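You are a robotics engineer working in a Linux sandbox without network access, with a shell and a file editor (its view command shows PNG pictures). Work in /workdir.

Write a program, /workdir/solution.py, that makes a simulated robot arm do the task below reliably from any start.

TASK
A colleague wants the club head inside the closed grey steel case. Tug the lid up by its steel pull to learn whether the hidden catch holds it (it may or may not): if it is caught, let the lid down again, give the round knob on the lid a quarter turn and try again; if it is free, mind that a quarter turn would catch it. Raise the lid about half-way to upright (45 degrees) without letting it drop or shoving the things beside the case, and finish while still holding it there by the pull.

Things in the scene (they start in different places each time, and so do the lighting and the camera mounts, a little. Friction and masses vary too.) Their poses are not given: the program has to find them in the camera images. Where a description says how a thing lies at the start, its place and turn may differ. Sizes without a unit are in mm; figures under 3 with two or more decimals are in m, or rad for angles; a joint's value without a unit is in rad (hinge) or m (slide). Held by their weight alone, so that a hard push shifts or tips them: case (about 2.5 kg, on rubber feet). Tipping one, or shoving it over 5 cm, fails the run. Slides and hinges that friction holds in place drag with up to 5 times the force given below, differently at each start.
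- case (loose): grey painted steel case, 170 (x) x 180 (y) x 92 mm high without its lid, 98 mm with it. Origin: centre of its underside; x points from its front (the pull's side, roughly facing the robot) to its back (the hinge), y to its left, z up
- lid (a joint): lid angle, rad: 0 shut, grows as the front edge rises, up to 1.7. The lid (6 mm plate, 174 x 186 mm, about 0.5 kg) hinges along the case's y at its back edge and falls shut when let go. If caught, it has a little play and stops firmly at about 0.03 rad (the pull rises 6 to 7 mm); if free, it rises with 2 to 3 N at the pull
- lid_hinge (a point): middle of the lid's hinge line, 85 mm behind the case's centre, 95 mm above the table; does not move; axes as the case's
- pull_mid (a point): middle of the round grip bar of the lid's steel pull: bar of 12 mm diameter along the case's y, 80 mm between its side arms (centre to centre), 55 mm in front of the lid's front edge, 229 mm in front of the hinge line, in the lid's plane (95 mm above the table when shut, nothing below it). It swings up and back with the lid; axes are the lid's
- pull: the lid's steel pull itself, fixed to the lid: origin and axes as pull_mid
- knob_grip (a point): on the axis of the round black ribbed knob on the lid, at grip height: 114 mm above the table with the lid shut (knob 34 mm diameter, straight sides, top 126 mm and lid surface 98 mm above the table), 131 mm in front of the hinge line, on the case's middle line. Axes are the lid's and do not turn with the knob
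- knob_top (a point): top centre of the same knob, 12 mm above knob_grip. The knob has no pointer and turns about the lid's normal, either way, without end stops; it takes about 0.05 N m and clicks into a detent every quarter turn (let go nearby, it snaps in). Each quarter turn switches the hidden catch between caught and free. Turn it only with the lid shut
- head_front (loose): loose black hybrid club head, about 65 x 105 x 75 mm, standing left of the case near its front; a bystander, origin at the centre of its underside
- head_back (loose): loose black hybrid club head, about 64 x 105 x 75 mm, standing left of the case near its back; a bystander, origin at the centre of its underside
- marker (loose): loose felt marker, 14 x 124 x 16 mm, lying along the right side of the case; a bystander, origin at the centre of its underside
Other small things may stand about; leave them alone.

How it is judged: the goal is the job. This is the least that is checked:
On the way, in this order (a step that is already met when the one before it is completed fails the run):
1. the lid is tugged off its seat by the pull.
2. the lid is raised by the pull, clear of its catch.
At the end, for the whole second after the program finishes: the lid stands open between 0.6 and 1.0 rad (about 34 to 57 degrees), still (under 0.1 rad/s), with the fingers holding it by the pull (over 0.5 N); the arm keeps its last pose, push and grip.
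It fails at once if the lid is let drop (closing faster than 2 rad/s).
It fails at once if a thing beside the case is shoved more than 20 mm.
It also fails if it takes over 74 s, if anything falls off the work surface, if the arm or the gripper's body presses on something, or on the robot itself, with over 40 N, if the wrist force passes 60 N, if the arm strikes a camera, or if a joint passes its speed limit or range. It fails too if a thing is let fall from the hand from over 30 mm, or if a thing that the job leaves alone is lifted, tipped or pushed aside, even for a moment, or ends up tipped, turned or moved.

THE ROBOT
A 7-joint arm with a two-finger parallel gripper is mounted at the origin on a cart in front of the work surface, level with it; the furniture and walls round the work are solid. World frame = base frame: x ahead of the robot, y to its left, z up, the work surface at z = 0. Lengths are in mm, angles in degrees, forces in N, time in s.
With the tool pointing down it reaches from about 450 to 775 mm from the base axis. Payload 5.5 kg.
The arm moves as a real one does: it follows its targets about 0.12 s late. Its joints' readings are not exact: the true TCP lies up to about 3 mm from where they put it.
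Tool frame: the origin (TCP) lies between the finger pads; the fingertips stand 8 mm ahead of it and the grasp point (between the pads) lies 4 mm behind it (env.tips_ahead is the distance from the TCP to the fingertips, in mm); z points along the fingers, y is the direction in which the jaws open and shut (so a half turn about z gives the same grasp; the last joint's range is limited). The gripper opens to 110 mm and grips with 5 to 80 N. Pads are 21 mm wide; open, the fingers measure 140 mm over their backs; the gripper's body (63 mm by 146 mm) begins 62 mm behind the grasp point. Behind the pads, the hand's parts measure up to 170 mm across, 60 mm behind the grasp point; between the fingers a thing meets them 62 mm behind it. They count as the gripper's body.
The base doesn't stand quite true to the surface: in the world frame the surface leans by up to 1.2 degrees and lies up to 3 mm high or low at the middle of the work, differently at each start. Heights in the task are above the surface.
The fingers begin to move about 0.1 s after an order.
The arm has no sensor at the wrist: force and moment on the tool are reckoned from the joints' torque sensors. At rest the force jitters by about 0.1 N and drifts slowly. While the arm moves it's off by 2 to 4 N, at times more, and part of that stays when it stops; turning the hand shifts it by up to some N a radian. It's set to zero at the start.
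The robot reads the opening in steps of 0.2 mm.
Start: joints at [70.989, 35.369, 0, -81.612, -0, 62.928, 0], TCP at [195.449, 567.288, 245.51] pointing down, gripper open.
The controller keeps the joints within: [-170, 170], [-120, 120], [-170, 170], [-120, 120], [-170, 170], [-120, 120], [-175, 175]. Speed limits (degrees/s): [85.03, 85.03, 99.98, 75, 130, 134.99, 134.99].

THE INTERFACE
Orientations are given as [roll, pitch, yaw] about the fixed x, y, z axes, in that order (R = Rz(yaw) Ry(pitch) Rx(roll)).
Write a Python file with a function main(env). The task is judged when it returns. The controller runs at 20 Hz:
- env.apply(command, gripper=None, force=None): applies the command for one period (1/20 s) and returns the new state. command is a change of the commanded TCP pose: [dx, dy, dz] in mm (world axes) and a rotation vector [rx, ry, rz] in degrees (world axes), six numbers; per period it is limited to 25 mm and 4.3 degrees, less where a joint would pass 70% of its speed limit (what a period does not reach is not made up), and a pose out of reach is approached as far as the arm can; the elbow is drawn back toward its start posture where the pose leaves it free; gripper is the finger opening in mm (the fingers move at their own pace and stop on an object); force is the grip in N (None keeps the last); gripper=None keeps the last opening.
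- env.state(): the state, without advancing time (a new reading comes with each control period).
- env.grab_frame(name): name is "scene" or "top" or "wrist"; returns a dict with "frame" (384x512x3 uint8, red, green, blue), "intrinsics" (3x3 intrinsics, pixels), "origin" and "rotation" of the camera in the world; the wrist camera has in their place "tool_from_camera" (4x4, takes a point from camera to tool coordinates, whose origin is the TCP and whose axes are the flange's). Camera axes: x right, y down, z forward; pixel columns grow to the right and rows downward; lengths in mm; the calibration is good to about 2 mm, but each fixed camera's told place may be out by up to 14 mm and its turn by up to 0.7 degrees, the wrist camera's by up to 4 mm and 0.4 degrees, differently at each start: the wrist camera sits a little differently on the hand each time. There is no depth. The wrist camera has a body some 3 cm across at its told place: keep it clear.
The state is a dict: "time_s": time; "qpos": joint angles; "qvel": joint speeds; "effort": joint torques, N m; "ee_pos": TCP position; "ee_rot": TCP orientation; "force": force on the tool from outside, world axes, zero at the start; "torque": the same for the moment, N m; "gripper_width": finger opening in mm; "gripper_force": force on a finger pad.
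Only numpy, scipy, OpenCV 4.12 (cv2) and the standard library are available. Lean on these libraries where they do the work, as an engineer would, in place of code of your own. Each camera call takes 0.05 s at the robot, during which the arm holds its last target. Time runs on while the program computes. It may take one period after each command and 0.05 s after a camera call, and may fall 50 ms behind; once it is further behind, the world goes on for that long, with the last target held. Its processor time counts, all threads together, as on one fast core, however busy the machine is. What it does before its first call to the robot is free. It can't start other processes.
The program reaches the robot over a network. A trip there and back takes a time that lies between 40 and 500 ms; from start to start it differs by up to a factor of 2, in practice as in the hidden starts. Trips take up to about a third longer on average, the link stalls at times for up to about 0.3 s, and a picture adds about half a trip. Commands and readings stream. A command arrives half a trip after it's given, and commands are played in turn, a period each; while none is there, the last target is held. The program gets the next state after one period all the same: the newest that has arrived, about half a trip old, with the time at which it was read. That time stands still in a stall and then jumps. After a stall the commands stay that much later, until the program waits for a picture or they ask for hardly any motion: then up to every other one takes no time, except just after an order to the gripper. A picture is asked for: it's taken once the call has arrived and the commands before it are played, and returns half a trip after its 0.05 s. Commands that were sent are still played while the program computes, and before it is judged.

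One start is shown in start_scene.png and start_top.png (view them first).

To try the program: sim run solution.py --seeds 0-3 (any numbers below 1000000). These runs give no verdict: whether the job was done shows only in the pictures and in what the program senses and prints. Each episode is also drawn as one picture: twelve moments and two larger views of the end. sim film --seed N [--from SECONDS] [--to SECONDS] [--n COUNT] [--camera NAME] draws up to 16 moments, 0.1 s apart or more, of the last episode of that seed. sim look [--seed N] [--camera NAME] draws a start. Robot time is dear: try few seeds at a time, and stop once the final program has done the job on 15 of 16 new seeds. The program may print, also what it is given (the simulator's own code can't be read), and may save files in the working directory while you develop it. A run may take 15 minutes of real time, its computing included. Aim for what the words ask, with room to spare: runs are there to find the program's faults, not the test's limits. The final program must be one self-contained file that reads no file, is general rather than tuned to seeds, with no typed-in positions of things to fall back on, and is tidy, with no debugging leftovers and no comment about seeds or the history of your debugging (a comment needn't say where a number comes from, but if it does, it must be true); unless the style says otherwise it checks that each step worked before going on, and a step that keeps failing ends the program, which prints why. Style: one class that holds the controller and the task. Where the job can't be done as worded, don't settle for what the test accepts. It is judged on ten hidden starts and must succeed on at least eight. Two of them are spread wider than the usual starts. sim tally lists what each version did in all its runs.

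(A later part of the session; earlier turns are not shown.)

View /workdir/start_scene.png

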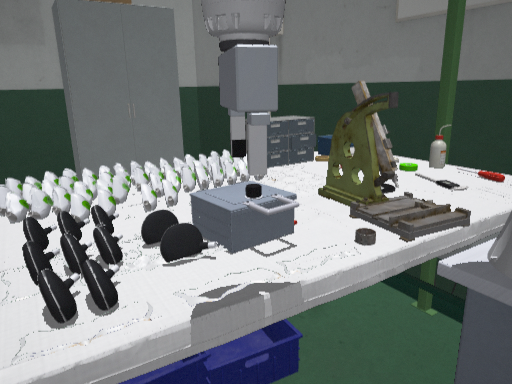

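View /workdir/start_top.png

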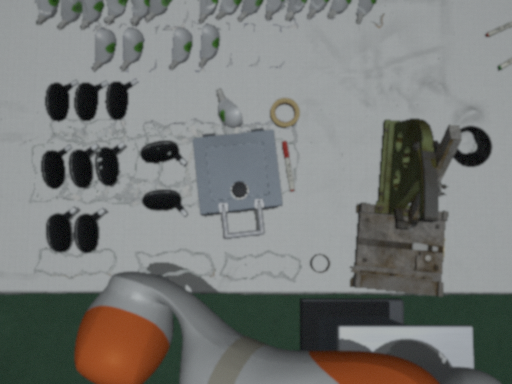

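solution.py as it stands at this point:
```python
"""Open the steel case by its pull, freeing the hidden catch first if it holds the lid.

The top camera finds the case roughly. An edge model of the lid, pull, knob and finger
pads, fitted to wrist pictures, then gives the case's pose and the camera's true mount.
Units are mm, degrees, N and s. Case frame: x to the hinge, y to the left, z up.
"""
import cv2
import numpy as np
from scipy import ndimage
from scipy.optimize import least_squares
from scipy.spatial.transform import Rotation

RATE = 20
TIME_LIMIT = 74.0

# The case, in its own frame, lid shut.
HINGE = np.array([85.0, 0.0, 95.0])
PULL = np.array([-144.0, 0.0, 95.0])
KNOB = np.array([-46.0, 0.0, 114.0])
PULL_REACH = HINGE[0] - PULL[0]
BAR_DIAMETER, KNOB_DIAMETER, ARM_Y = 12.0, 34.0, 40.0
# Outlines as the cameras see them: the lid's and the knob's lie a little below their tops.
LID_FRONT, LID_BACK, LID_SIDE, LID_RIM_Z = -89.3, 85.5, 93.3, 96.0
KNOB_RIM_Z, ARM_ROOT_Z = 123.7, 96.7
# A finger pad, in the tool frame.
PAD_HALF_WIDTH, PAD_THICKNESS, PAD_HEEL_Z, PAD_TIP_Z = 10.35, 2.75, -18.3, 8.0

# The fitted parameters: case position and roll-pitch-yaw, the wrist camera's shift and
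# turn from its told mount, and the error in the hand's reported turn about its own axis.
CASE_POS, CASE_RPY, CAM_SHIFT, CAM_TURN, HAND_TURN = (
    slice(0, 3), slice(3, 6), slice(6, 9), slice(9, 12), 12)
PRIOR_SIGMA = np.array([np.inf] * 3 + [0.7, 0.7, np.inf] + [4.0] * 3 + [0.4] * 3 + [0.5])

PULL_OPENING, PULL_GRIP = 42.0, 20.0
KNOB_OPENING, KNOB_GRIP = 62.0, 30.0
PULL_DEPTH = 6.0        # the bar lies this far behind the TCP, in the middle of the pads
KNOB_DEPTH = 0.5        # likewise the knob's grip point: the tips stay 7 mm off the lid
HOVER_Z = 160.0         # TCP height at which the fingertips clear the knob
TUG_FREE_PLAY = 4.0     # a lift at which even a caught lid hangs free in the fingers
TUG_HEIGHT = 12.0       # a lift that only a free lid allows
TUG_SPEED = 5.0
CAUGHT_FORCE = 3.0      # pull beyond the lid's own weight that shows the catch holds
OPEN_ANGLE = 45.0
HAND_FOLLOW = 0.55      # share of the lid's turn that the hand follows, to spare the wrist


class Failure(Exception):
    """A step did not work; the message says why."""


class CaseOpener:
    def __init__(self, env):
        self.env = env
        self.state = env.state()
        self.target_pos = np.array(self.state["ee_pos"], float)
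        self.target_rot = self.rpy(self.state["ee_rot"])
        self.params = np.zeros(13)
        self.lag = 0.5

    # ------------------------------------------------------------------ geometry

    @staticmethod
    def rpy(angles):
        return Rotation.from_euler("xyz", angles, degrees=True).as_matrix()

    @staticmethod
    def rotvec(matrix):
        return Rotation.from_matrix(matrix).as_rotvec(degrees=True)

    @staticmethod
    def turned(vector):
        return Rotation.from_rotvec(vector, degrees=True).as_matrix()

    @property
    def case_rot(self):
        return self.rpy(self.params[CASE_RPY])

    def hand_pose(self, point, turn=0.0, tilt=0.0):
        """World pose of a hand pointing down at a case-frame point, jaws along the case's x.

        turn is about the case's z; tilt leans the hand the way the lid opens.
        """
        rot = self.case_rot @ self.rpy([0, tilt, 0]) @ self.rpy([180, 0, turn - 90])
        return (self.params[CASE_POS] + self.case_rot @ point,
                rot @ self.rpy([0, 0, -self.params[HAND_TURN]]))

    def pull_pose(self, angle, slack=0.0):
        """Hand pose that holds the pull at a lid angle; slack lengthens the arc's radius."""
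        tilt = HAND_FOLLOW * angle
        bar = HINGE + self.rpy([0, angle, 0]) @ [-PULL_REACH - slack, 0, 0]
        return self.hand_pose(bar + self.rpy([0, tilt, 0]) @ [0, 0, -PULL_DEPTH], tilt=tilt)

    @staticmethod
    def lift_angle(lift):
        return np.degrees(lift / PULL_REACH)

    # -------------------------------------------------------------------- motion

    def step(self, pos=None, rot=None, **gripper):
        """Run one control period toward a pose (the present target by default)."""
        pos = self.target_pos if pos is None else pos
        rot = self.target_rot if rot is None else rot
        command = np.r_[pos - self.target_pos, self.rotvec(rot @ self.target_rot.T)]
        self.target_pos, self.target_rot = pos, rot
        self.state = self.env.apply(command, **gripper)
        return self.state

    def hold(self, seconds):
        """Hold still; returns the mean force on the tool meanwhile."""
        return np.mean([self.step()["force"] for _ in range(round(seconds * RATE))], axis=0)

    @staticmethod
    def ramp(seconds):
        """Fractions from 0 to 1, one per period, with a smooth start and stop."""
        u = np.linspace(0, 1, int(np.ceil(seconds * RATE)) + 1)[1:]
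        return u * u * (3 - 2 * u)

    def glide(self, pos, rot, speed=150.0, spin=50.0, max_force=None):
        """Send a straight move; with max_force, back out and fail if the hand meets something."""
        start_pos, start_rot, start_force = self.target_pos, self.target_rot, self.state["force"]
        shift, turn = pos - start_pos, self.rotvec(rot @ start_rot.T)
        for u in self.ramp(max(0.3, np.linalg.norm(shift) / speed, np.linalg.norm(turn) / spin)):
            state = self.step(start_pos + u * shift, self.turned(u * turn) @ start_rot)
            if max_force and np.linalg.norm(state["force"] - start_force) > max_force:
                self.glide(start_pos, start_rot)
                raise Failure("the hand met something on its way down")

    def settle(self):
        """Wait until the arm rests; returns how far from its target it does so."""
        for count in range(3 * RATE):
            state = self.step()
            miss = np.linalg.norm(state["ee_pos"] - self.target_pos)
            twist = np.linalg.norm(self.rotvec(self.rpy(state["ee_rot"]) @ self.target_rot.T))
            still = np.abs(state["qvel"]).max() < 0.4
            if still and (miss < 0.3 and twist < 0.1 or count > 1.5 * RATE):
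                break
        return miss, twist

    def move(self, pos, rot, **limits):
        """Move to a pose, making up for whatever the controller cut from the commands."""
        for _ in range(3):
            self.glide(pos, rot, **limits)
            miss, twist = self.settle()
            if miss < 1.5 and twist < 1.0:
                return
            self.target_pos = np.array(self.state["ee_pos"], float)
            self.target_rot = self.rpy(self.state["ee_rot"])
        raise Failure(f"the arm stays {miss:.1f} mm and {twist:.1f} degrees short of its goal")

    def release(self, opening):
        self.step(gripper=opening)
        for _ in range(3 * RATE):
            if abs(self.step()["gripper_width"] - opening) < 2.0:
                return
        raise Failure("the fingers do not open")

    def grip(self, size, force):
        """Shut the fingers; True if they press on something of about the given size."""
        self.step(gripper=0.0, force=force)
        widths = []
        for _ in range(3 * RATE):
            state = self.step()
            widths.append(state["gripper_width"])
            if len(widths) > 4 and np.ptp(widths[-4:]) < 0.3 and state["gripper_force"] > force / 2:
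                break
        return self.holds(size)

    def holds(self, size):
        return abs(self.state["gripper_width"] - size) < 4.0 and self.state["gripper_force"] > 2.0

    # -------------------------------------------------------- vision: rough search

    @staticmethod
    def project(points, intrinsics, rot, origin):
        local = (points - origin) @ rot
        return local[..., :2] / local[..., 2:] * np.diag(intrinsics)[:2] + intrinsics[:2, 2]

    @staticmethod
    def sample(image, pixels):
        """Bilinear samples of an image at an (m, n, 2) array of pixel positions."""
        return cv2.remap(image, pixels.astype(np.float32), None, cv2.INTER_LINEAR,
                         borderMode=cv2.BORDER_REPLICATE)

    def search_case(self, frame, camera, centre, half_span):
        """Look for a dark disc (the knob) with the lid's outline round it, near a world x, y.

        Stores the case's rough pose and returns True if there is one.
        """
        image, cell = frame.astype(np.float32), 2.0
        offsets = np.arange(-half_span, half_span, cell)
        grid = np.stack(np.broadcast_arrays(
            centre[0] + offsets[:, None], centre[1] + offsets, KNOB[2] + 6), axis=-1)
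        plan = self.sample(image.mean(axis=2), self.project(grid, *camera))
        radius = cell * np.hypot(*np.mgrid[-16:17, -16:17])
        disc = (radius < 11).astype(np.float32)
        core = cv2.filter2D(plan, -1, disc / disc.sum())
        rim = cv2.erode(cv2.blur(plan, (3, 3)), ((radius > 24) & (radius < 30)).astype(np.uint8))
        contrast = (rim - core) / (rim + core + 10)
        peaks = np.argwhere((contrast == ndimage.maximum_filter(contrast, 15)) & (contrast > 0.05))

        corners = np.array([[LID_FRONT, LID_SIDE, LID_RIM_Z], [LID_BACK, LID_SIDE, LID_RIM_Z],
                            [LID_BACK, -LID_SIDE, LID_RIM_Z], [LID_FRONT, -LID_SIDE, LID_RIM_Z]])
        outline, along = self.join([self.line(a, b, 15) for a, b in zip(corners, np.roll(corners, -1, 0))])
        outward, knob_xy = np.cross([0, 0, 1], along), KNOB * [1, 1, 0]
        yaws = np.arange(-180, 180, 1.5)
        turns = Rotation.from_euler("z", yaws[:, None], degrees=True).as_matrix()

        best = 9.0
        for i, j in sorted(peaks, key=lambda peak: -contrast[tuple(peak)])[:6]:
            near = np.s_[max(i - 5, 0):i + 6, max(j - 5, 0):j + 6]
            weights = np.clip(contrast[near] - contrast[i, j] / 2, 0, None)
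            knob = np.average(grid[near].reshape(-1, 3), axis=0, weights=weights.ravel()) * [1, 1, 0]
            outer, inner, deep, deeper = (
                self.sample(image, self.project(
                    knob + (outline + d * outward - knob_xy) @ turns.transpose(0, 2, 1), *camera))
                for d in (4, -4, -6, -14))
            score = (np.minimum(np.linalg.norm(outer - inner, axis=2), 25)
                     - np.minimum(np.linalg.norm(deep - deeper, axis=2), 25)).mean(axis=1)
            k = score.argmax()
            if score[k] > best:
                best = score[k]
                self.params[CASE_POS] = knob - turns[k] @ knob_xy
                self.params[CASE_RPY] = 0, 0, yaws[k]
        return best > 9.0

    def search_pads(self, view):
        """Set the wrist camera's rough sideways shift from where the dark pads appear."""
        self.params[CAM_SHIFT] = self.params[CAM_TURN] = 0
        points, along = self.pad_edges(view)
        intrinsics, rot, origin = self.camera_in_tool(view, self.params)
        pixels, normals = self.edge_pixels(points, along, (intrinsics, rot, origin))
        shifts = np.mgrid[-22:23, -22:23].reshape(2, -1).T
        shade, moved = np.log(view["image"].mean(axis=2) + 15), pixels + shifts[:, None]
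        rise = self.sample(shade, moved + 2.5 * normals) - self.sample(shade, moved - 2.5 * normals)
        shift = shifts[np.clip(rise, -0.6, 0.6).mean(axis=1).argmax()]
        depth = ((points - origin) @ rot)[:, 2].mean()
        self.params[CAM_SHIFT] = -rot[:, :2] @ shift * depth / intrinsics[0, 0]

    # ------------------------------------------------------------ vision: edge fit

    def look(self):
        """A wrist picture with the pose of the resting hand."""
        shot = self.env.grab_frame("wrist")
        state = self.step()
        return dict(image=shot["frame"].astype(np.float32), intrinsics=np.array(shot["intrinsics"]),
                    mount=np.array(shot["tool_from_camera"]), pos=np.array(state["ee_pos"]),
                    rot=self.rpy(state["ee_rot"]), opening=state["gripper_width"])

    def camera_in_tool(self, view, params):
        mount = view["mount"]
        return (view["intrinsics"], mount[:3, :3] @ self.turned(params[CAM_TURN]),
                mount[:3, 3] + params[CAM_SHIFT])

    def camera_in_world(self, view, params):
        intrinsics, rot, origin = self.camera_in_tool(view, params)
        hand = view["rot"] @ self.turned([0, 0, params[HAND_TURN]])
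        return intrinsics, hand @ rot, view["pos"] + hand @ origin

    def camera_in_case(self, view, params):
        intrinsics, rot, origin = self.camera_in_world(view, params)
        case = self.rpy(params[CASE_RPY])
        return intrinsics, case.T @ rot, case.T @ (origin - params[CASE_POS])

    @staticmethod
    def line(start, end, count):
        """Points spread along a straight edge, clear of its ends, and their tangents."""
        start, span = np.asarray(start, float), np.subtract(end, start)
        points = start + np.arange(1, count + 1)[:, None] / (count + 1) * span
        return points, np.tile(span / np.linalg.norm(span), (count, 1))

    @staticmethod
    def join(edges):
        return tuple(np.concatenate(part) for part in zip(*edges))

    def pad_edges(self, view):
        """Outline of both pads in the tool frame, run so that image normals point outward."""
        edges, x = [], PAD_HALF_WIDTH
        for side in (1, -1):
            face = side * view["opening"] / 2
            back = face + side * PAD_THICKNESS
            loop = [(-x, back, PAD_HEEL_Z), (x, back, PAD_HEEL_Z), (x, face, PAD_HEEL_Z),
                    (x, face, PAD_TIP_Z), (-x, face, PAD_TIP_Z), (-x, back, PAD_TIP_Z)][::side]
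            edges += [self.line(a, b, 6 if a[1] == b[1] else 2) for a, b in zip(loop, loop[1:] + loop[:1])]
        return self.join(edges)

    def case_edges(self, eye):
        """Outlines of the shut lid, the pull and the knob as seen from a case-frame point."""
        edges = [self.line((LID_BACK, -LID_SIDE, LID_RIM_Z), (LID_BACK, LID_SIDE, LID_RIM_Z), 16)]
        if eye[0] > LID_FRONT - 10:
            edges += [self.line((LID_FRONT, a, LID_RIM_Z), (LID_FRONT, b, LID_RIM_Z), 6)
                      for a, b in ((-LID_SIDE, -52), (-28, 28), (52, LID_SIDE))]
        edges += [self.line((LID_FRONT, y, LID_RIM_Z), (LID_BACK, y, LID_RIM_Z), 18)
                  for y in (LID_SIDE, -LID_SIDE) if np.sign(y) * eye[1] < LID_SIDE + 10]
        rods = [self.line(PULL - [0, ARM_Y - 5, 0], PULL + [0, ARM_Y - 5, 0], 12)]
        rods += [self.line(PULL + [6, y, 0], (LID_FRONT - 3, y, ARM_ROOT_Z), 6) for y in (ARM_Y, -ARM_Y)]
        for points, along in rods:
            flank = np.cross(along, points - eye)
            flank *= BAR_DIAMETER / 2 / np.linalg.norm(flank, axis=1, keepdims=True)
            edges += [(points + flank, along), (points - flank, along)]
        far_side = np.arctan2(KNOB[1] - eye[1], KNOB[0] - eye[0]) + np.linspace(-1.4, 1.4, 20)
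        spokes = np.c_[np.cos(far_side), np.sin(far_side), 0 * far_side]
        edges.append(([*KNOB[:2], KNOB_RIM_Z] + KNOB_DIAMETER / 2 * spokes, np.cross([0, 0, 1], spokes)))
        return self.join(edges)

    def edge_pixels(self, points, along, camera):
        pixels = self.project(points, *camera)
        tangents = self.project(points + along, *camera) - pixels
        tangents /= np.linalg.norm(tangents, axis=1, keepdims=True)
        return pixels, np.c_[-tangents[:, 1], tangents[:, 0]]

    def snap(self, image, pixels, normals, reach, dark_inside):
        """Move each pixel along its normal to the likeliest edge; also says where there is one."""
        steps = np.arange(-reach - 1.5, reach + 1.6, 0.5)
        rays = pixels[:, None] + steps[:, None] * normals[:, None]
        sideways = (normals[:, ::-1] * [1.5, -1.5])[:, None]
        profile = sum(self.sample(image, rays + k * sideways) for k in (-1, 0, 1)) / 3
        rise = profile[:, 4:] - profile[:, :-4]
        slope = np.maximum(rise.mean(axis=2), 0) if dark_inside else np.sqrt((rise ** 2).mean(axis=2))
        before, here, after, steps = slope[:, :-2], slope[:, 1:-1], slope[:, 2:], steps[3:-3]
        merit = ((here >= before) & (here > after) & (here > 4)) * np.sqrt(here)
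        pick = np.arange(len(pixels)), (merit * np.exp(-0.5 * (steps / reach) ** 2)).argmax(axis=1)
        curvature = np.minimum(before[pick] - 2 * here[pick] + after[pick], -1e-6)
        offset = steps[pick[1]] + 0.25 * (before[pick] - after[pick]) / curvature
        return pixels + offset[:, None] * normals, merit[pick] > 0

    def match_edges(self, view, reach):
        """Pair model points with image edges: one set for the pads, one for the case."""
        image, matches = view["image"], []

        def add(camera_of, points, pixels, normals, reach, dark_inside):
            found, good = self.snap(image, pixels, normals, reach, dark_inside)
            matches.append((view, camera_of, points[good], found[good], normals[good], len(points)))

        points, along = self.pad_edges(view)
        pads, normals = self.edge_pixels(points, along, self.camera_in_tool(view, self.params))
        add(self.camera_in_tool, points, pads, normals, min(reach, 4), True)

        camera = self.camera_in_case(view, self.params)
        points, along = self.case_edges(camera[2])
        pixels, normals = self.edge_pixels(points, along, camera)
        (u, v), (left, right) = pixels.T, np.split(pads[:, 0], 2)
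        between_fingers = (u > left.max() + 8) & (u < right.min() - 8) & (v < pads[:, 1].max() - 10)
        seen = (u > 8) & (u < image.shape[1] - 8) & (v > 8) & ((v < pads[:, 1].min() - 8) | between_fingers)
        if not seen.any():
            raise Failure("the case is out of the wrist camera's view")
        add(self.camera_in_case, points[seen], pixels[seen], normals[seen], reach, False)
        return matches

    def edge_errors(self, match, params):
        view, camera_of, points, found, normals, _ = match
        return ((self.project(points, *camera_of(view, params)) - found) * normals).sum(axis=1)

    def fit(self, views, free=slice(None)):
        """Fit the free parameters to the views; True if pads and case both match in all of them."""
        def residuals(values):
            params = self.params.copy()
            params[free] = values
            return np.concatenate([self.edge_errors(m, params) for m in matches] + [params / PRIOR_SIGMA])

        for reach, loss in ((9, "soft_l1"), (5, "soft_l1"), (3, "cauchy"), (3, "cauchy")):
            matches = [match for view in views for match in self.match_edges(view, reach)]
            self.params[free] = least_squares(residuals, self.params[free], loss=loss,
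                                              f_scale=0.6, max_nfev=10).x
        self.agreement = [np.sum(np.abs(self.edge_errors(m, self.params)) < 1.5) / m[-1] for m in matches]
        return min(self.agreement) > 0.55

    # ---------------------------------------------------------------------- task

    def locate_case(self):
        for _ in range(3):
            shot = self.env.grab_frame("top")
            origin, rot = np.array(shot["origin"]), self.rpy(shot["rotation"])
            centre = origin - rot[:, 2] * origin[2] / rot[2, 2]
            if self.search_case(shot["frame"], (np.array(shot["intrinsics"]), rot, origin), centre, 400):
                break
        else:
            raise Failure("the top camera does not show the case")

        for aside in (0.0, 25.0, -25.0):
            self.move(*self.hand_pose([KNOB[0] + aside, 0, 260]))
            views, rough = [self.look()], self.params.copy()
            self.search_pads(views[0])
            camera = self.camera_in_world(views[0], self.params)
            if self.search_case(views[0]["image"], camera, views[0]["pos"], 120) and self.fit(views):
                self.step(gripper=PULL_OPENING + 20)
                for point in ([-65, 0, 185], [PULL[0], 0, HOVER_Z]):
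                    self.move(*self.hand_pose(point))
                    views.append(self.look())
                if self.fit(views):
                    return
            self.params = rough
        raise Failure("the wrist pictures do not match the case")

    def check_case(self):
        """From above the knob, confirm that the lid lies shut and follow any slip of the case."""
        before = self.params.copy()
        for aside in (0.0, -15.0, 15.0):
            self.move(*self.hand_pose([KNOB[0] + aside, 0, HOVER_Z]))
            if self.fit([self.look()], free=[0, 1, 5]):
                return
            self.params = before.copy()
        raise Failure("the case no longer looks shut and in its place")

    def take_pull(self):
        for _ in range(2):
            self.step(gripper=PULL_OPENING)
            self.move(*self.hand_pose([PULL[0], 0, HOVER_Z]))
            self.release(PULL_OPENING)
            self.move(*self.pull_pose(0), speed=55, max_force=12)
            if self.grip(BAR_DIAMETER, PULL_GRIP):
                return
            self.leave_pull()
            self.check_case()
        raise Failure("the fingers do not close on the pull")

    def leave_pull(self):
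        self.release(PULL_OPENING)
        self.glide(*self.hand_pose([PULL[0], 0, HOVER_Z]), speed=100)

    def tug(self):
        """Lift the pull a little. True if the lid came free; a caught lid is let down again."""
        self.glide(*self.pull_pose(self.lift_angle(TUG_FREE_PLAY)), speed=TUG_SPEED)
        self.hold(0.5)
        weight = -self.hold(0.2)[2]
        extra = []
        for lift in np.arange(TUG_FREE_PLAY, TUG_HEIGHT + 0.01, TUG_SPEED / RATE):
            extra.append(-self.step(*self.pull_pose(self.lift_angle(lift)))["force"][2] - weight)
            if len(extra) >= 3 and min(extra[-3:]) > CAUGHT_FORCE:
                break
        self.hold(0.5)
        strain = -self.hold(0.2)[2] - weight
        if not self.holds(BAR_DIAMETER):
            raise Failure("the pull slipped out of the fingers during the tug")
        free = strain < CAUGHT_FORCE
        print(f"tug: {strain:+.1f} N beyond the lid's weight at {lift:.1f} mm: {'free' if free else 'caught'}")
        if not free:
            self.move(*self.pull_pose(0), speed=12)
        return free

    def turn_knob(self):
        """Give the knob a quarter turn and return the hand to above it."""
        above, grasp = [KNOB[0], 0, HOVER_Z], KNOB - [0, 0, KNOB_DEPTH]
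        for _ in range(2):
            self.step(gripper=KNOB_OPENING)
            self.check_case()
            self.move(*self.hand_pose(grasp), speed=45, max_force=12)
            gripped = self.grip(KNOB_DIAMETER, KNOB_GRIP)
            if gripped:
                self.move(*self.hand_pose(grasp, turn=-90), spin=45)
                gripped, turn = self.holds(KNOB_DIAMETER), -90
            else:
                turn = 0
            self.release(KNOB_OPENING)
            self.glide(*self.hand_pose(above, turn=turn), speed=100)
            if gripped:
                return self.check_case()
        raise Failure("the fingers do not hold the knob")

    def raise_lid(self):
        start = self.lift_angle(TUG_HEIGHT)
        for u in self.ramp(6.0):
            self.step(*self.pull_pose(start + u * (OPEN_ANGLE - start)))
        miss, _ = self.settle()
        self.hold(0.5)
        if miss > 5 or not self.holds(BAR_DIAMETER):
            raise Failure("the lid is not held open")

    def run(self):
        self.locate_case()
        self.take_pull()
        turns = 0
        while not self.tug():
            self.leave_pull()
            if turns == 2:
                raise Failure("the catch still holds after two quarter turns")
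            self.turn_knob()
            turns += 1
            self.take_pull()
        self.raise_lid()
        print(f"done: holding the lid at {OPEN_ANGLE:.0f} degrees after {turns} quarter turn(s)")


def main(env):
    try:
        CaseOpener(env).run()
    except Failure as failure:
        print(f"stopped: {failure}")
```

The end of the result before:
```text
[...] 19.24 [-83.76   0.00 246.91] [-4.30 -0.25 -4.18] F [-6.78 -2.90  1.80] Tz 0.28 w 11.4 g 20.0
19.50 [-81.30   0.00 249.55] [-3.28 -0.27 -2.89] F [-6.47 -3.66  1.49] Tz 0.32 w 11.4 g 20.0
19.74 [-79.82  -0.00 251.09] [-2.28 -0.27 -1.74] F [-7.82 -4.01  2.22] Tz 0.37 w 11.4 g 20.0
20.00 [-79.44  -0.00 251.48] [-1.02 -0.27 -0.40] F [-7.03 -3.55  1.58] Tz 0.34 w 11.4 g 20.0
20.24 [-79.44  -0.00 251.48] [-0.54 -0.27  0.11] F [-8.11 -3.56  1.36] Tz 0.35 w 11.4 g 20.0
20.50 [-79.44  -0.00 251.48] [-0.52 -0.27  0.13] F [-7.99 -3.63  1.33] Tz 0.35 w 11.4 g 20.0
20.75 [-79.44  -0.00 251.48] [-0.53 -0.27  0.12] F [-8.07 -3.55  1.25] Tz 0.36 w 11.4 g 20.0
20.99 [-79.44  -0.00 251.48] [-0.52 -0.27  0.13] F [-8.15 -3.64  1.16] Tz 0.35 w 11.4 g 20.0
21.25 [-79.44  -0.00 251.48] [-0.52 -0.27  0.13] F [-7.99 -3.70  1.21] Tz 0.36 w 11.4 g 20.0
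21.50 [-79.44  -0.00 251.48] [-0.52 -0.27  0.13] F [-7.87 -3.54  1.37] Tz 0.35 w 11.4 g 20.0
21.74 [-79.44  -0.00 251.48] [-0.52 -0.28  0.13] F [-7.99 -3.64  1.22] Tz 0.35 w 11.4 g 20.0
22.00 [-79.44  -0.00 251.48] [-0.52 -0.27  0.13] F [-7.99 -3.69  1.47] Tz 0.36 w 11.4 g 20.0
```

```bash
cd /workdir; cat > fx.py <<'E'
import pickle,glob,numpy as np,cv2
from solution import *
class E:
    def state(s): return dict(ee_pos=[0,0,0],ee_rot=[0,0,0])
d=pickle.load(open('data/v4.pkl','rb')); c=CaseOpener(E())
c.params=np.array([597.3,231.67,-2.42,0.65,-0.68,43.57,2.83,1.66,-0.3,-0.03,-0.02,-0.17,-0.46])
V=[dict(image=f['frame'],intrinsics=f['intrinsics'],mount=f['tool_from_camera'],pos=s['ee_pos'],rot=c.rpy(s['ee_rot']),opening=s['gripper_width']) for f,s in d['views'][1:]]
# plane sweep: rectify onto vertical planes y=const
rows=[]
for y in (20,35,50,65):
    xs,zs=np.arange(400,700,.6),np.arange(220,-10,-.6)
    P=np.stack(np.broadcast_arrays(xs[None],float(y),zs[:,None]),-1)
    t=d['top']
    r=[c.sample(V[i]['image'],c.project(P,*c.camera_in_world(V[i],c.params))) for i in (0,1,4)]
    rows.append(np.hstack(r+[np.dstack([a[...,1] for a in r])]))
cv2.imwrite('m.png',np.vstack(rows)[...,::-1])
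E
python3 fx.py
```

View /workdir/m.png

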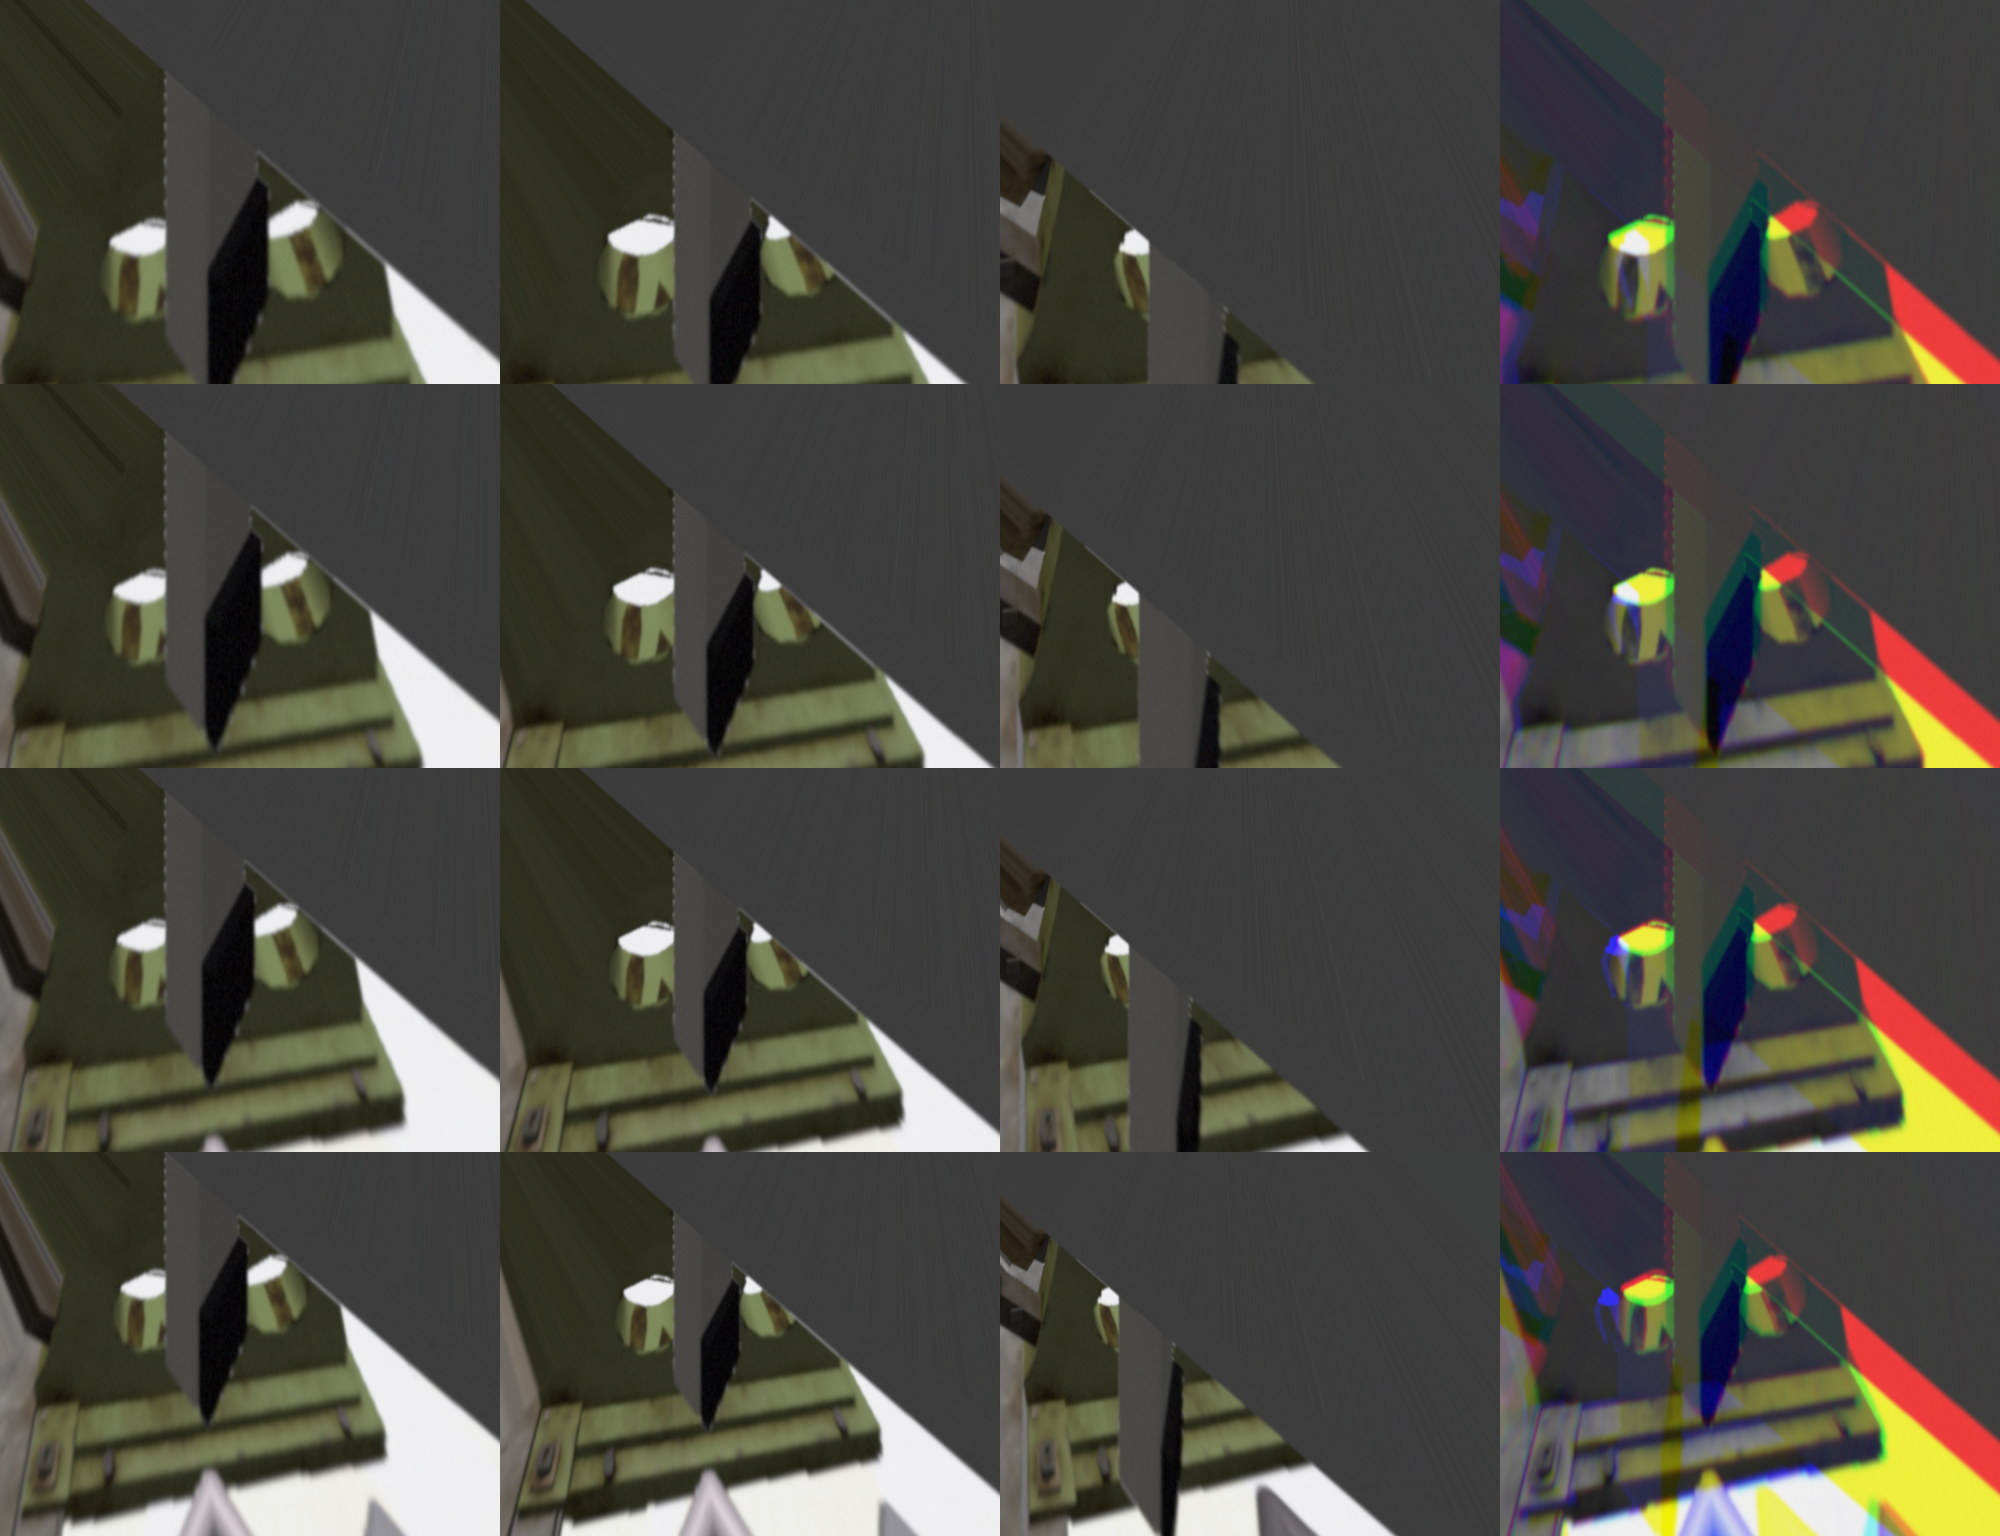

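```bash
cd /workdir; python3 - <<'E'
s=open('solution.py').read()
def rep(a,b):
    global s
    assert s.count(a)==1,(a,s.count(a)); s=s.replace(a,b)
def between(a,b,new):
    global s
    i=s.index(a); j=s.index(b,i); s=s[:i]+new+s[j:]
rep("RATE = 20\nTIME_LIMIT = 74.0\n","RATE = 20\n")
rep("        self.lag = 0.5\n","        self.unloaded = np.zeros(3)     # force reading just before the pull is gripped\n")
between("PULL_OPENING, PULL_GRIP","\n\nclass Failure",'''PULL_OPENING, PULL_GRIP = 42.0, 24.0
KNOB_OPENING, KNOB_GRIP = 62.0, 35.0
PULL_DEPTH = 6.0        # the bar lies this far behind the TCP, in the middle of the pads
PULL_LEAN = 15.0        # sideways lean at the pull, away from the tall fixture on the right
KNOB_DEPTH = 0.5        # the knob's grip point behind the TCP: the tips stay 7 mm off the lid
HOVER_Z = 160.0         # TCP height at which the fingertips clear the knob
BUMP_FORCE = 15.0       # more than this on the way down to a grip is a collision
TUG_FREE_PLAY = 3.0     # a lift at which even a caught lid hangs free in the fingers
TUG_HEIGHT = 12.0       # a lift that only a free lid allows
TUG_SPEED = 3.5
CAUGHT_FORCE = 3.5      # pull beyond the lid's own weight that shows the catch holds
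OPEN_ANGLE = 45.0
RAISE_TIME = 7.0
HAND_FOLLOW = 0.55      # share of the lid's turn that the hand follows, to spare the wrist
ARC_GIVE = 0.08         # mm/s per N by which the arc's radius yields to force along the lid
ARC_MAX_SLACK = 6.0
JAM_FORCE = 22.0        # more than this while raising would drag or tip the case
''')
between("    def hand_pose","    # -------------------------------------------------------------------- motion",'''    def hand_pose(self, point, turn=0.0, lean=0.0, tilt=0.0, depth=0.0):
        """World pose of the hand with a case-frame point lying depth behind its TCP.

        By default it points down, jaws along the case's x. turn is about its own axis,
        lean is toward the case's left and tilt is the way the lid opens.
        """
        rot = self.case_rot @ self.rpy([-lean, tilt, 0]) @ self.rpy([180, 0, turn - 90])
        return (self.params[CASE_POS] + self.case_rot @ point + depth * rot[:, 2],
                rot @ self.turned([0, 0, -self.params[HAND_TURN]]))

    def pull_pose(self, angle, slack=0.0):
        """Hand pose that holds the pull at a lid angle; slack lengthens the arc's radius."""
        bar = HINGE + self.rpy([0, angle, 0]) @ [-PULL_REACH - slack, 0, 0]
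        return self.hand_pose(bar, lean=PULL_LEAN, tilt=HAND_FOLLOW * angle, depth=PULL_DEPTH)

    def above_pull(self):
        return self.hand_pose([PULL[0], 0, HOVER_Z], lean=PULL_LEAN)

    def above_knob(self, turn=0.0):
        return self.hand_pose([KNOB[0], 0, HOVER_Z], turn=turn)

    @staticmethod
    def lift_angle(lift):
        return np.degrees(lift / PULL_REACH)

''')
between("    def settle","    def release",'''    def settle(self, tolerance):
        """Wait until the readings show the hand at its target; False if they never do."""
        for _ in range(2 * RATE):
            state = self.step()
            miss = np.linalg.norm(state["ee_pos"] - self.target_pos)
            twist = np.linalg.norm(self.rotvec(self.rpy(state["ee_rot"]) @ self.target_rot.T))
            if miss < tolerance and twist < tolerance / 2:
                return True
        return False

    def move(self, pos, rot, tolerance=0.3, **limits):
        """Move to a pose, making up for whatever the controller cut from the commands."""
        for _ in range(3):
            self.glide(pos, rot, **limits)
            if self.settle(tolerance):
                return
            self.target_pos = np.array(self.state["ee_pos"], float)
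            self.target_rot = self.rpy(self.state["ee_rot"])
        raise Failure("the arm does not reach its goal")

''')
rep('''                self.step(gripper=PULL_OPENING + 20)
                for point in ([-65, 0, 185], [PULL[0], 0, HOVER_Z]):
                    self.move(*self.hand_pose(point))
''','''                self.step(gripper=KNOB_OPENING)
                for pose in (self.hand_pose([KNOB[0] - 20, 0, HOVER_Z + 25]), self.above_pull()):
                    self.move(*pose)
''')
between("    def take_pull","\n\ndef main",'''    def take_pull(self):
        for _ in range(2):
            self.step(gripper=PULL_OPENING)
            self.move(*self.above_pull())
            self.release(PULL_OPENING)
            self.move(*self.pull_pose(0), speed=55, max_force=BUMP_FORCE)
            self.unloaded = self.hold(0.25)
            if self.grip(BAR_DIAMETER, PULL_GRIP):
                return
            self.leave_pull()
            self.check_case()
        raise Failure("the fingers do not close on the pull")

    def leave_pull(self):
        self.release(PULL_OPENING)
        self.glide(*self.above_pull(), speed=100)

    def resting_load(self):
        """Downward force on the hand once it has come to rest."""
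        self.settle(0.6)
        self.hold(0.25)
        return -self.hold(0.25)[2]

    def tug(self):
        """Lift the pull a little. True if the lid came free; a caught lid is let down again.

        Loads are compared with the one inside the catch's play, reached moving the same way,
        which cancels most of the force reading's error. Only a reading at rest decides.
        """
        lift, strain = TUG_FREE_PLAY, 0.0
        self.glide(*self.pull_pose(self.lift_angle(lift)), speed=TUG_SPEED)
        weight = self.resting_load()
        while lift < TUG_HEIGHT and strain < CAUGHT_FORCE:
            taut = 0
            while lift < TUG_HEIGHT and taut < 2:
                lift += TUG_SPEED / RATE
                load = -self.step(*self.pull_pose(self.lift_angle(lift)))["force"][2]
                taut = taut + 1 if load - weight > CAUGHT_FORCE else 0
            strain = self.resting_load() - weight
        if not self.holds(BAR_DIAMETER):
            raise Failure("the pull slipped out of the fingers during the tug")
        free = strain < CAUGHT_FORCE
        print(f"tug: {strain:+.1f} N beyond the lid's weight at {lift:.1f} mm: "
              + ("free" if free else "caught"))
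        if not free:
            self.glide(*self.pull_pose(0), speed=10)
            if not self.settle(0.6):
                raise Failure("the lid does not go down again")
        return free

    def turn_knob(self):
        """Give the knob a quarter turn; the next tug shows whether that freed the catch."""
        for _ in range(2):
            self.step(gripper=KNOB_OPENING)
            self.check_case()
            self.move(*self.hand_pose(KNOB, depth=KNOB_DEPTH), speed=45, max_force=BUMP_FORCE)
            turn = -90 if self.grip(KNOB_DIAMETER, KNOB_GRIP) else 0
            self.move(*self.hand_pose(KNOB, turn=turn, depth=KNOB_DEPTH), tolerance=1.5, spin=45)
            held = self.holds(KNOB_DIAMETER)
            self.release(KNOB_OPENING)
            self.glide(*self.above_knob(turn), speed=100)
            if turn and held:
                self.check_case()
                return
        raise Failure("the fingers do not hold the knob")

    def raise_lid(self):
        """Carry the pull along its arc, letting the radius yield so that the case stays put."""
        start, slack, loads = self.lift_angle(TUG_HEIGHT), 0.0, []
        for u in np.r_[self.ramp(RAISE_TIME), np.ones(RATE)]:
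            angle = start + u * (OPEN_ANGLE - start)
            loads.append(self.step(*self.pull_pose(angle, slack))["force"] - self.unloaded)
            outward = self.case_rot @ self.rpy([0, angle, 0]) @ [-1, 0, 0]
            slack = np.clip(slack + ARC_GIVE / RATE * (loads[-1] @ outward), -ARC_MAX_SLACK, ARC_MAX_SLACK)
            if np.linalg.norm(np.mean(loads[-5:], axis=0)) > JAM_FORCE:
                raise Failure(f"the lid jams at about {angle:.0f} degrees")
            if not self.holds(BAR_DIAMETER):
                raise Failure(f"the pull slipped out of the fingers at about {angle:.0f} degrees")
        arrived = self.settle(3.0)
        self.hold(0.75)
        if not (arrived and self.holds(BAR_DIAMETER)):
            raise Failure("the lid is not held open")

    def run(self):
        self.locate_case()
        self.take_pull()
        turns = 0
        while not self.tug():
            self.leave_pull()
            if turns == 2:
                raise Failure("the catch still holds after two quarter turns")
            self.turn_knob()
            turns += 1
            self.take_pull()
        self.raise_lid()
        print(f"done: holding the lid at {OPEN_ANGLE:.0f} degrees after {turns} quarter turn(s)")
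''')
open('solution.py','w').write(s)
E
cat solution.py devtail.py > dev.py; sim run dev.py --seeds 4-7
```

```text
seed 4: ran (22.94 s)
  peaks (forces smoothed over 0.04 s; joint_speed as a share of its limit): {'wrist_N': 8.02, 'joint_speed': 0.57}
  printed:
      fit [444.12 402.66   4.81   0.07   0.14  56.95   0.69   0.63  -1.59  -0.07   0.03   0.23   0.  ] [1.   0.99]
      fit [444.04 402.51   4.72   0.02   0.2   57.     0.77   0.58  -1.59  -0.05   0.     0.21  -0.07] [1.   0.99 1.   1.   0.96 0.98]
    tug: +0.4 N beyond the lid's weight at 12.1 mm: free
    done: holding the lid at 45 degrees after 0 quarter turn(s)
    log 2 [ 54.73  39.5   -8.73 -78.74 -13.59  84.15 -99.3 ]
seed 5: ran (41.8 s, 0.06 s of it while the program computed)
  peaks (forces smoothed over 0.04 s; joint_speed as a share of its limit): {'wrist_N': 10.62, 'joint_speed': 0.66}
  printed:
      fit [597.79 231.71  -2.44   0.7   -0.91  43.17   2.84   1.68  -0.29  -0.02  -0.01  -0.17  -0.  ] [1. 1.]
      fit [597.86 231.37  -2.4    0.48  -0.75  43.37   2.72   1.75  -0.18  -0.08   0.01  -0.2   -0.19] [1.   0.99 1.   1.   1.   1.  ]
    tug: +7.7 N beyond the lid's weight at 7.2 mm: caught
      fit [597.65 231.32  -2.4    0.48  -0.75  43.32   2.72   1.75  -0.18  -0.08   0.01  -0.2   -0.19] [1.   0.99]
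      fit [597.65 231.4   -2.4    0.48  -0.75  43.29   2.72   1.75  -0.18  -0.08   0.01  -0.2   -0.19] [1.   0.99]
    tug: +1.2 N beyond the lid's weight at 12.1 mm: free
    done: holding the lid at 45 degrees after 1 quarter turn(s)
    log 4 [  33.38   43.02  -10.05  -73.56  -14.57   82.23 -107.14]
seed 6: ran (24.12 s)
  peaks (forces smoothed over 0.04 s; joint_speed as a share of its limit): {'wrist_N': 7.0, 'joint_speed': 0.46}
  printed:
      fit [584.8  241.96   4.45   0.01   0.14   9.04  -0.47  -0.15   1.54   0.02  -0.03   1.5   -0.  ] [0.79 1.  ]
      fit [581.65 242.43   1.37   0.03   0.56  10.56   0.13   1.74   4.28   0.02  -0.02   0.13  -0.22] [1. 1. 1. 1. 1. 1.]
    tug: +1.3 N beyond the lid's weight at 12.1 mm: free
    done: holding the lid at 45 degrees after 0 quarter turn(s)
    log 3 [ 29.67  47.9   -3.8  -63.78  -5.03  96.52 -76.62]
seed 7: ran (42.23 s, 0.17 s of it while the program computed)
  peaks (forces smoothed over 0.04 s; joint_speed as a share of its limit): {'wrist_N': 11.61, 'joint_speed': 0.55}
  printed:
      fit [535.54 240.99   0.95   0.17  -1.26  35.5    0.18  -0.53   2.37   0.03  -0.     0.14  -0.  ] [0.98 0.98]
      fit [534.77 241.07   0.91   0.26  -1.14  35.51   0.33  -0.97   2.21   0.13  -0.15   0.18  -0.12] [0.98 0.98 1.   0.93 1.   1.  ]
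    tug: +8.8 N beyond the lid's weight at 7.9 mm: caught
      fit [534.47 241.14   0.91   0.26  -1.14  35.49   0.33  -0.97   2.21   0.13  -0.15   0.18  -0.12] [1.   0.99]
      fit [534.48 241.2    0.91   0.26  -1.14  35.47   0.33  -0.97   2.21   0.13  -0.15   0.18  -0.12] [1.   0.93]
    tug: +1.4 N beyond the lid's weight at 12.1 mm: free
    done: holding the lid at 45 degrees after 1 quarter turn(s)
    log 5 [ 36.1   37.2   -7.66 -83.05 -12.75  81.95 -95.19]
seed 4 drawn, picture: /workdir/pics/film_12_4.png
seed 5 drawn, picture: /workdir/pics/film_12_5.png
seed 6 drawn, picture: /workdir/pics/film_12_6.png
seed 7 drawn, picture: /workdir/pics/film_12_7.png
4 run
```

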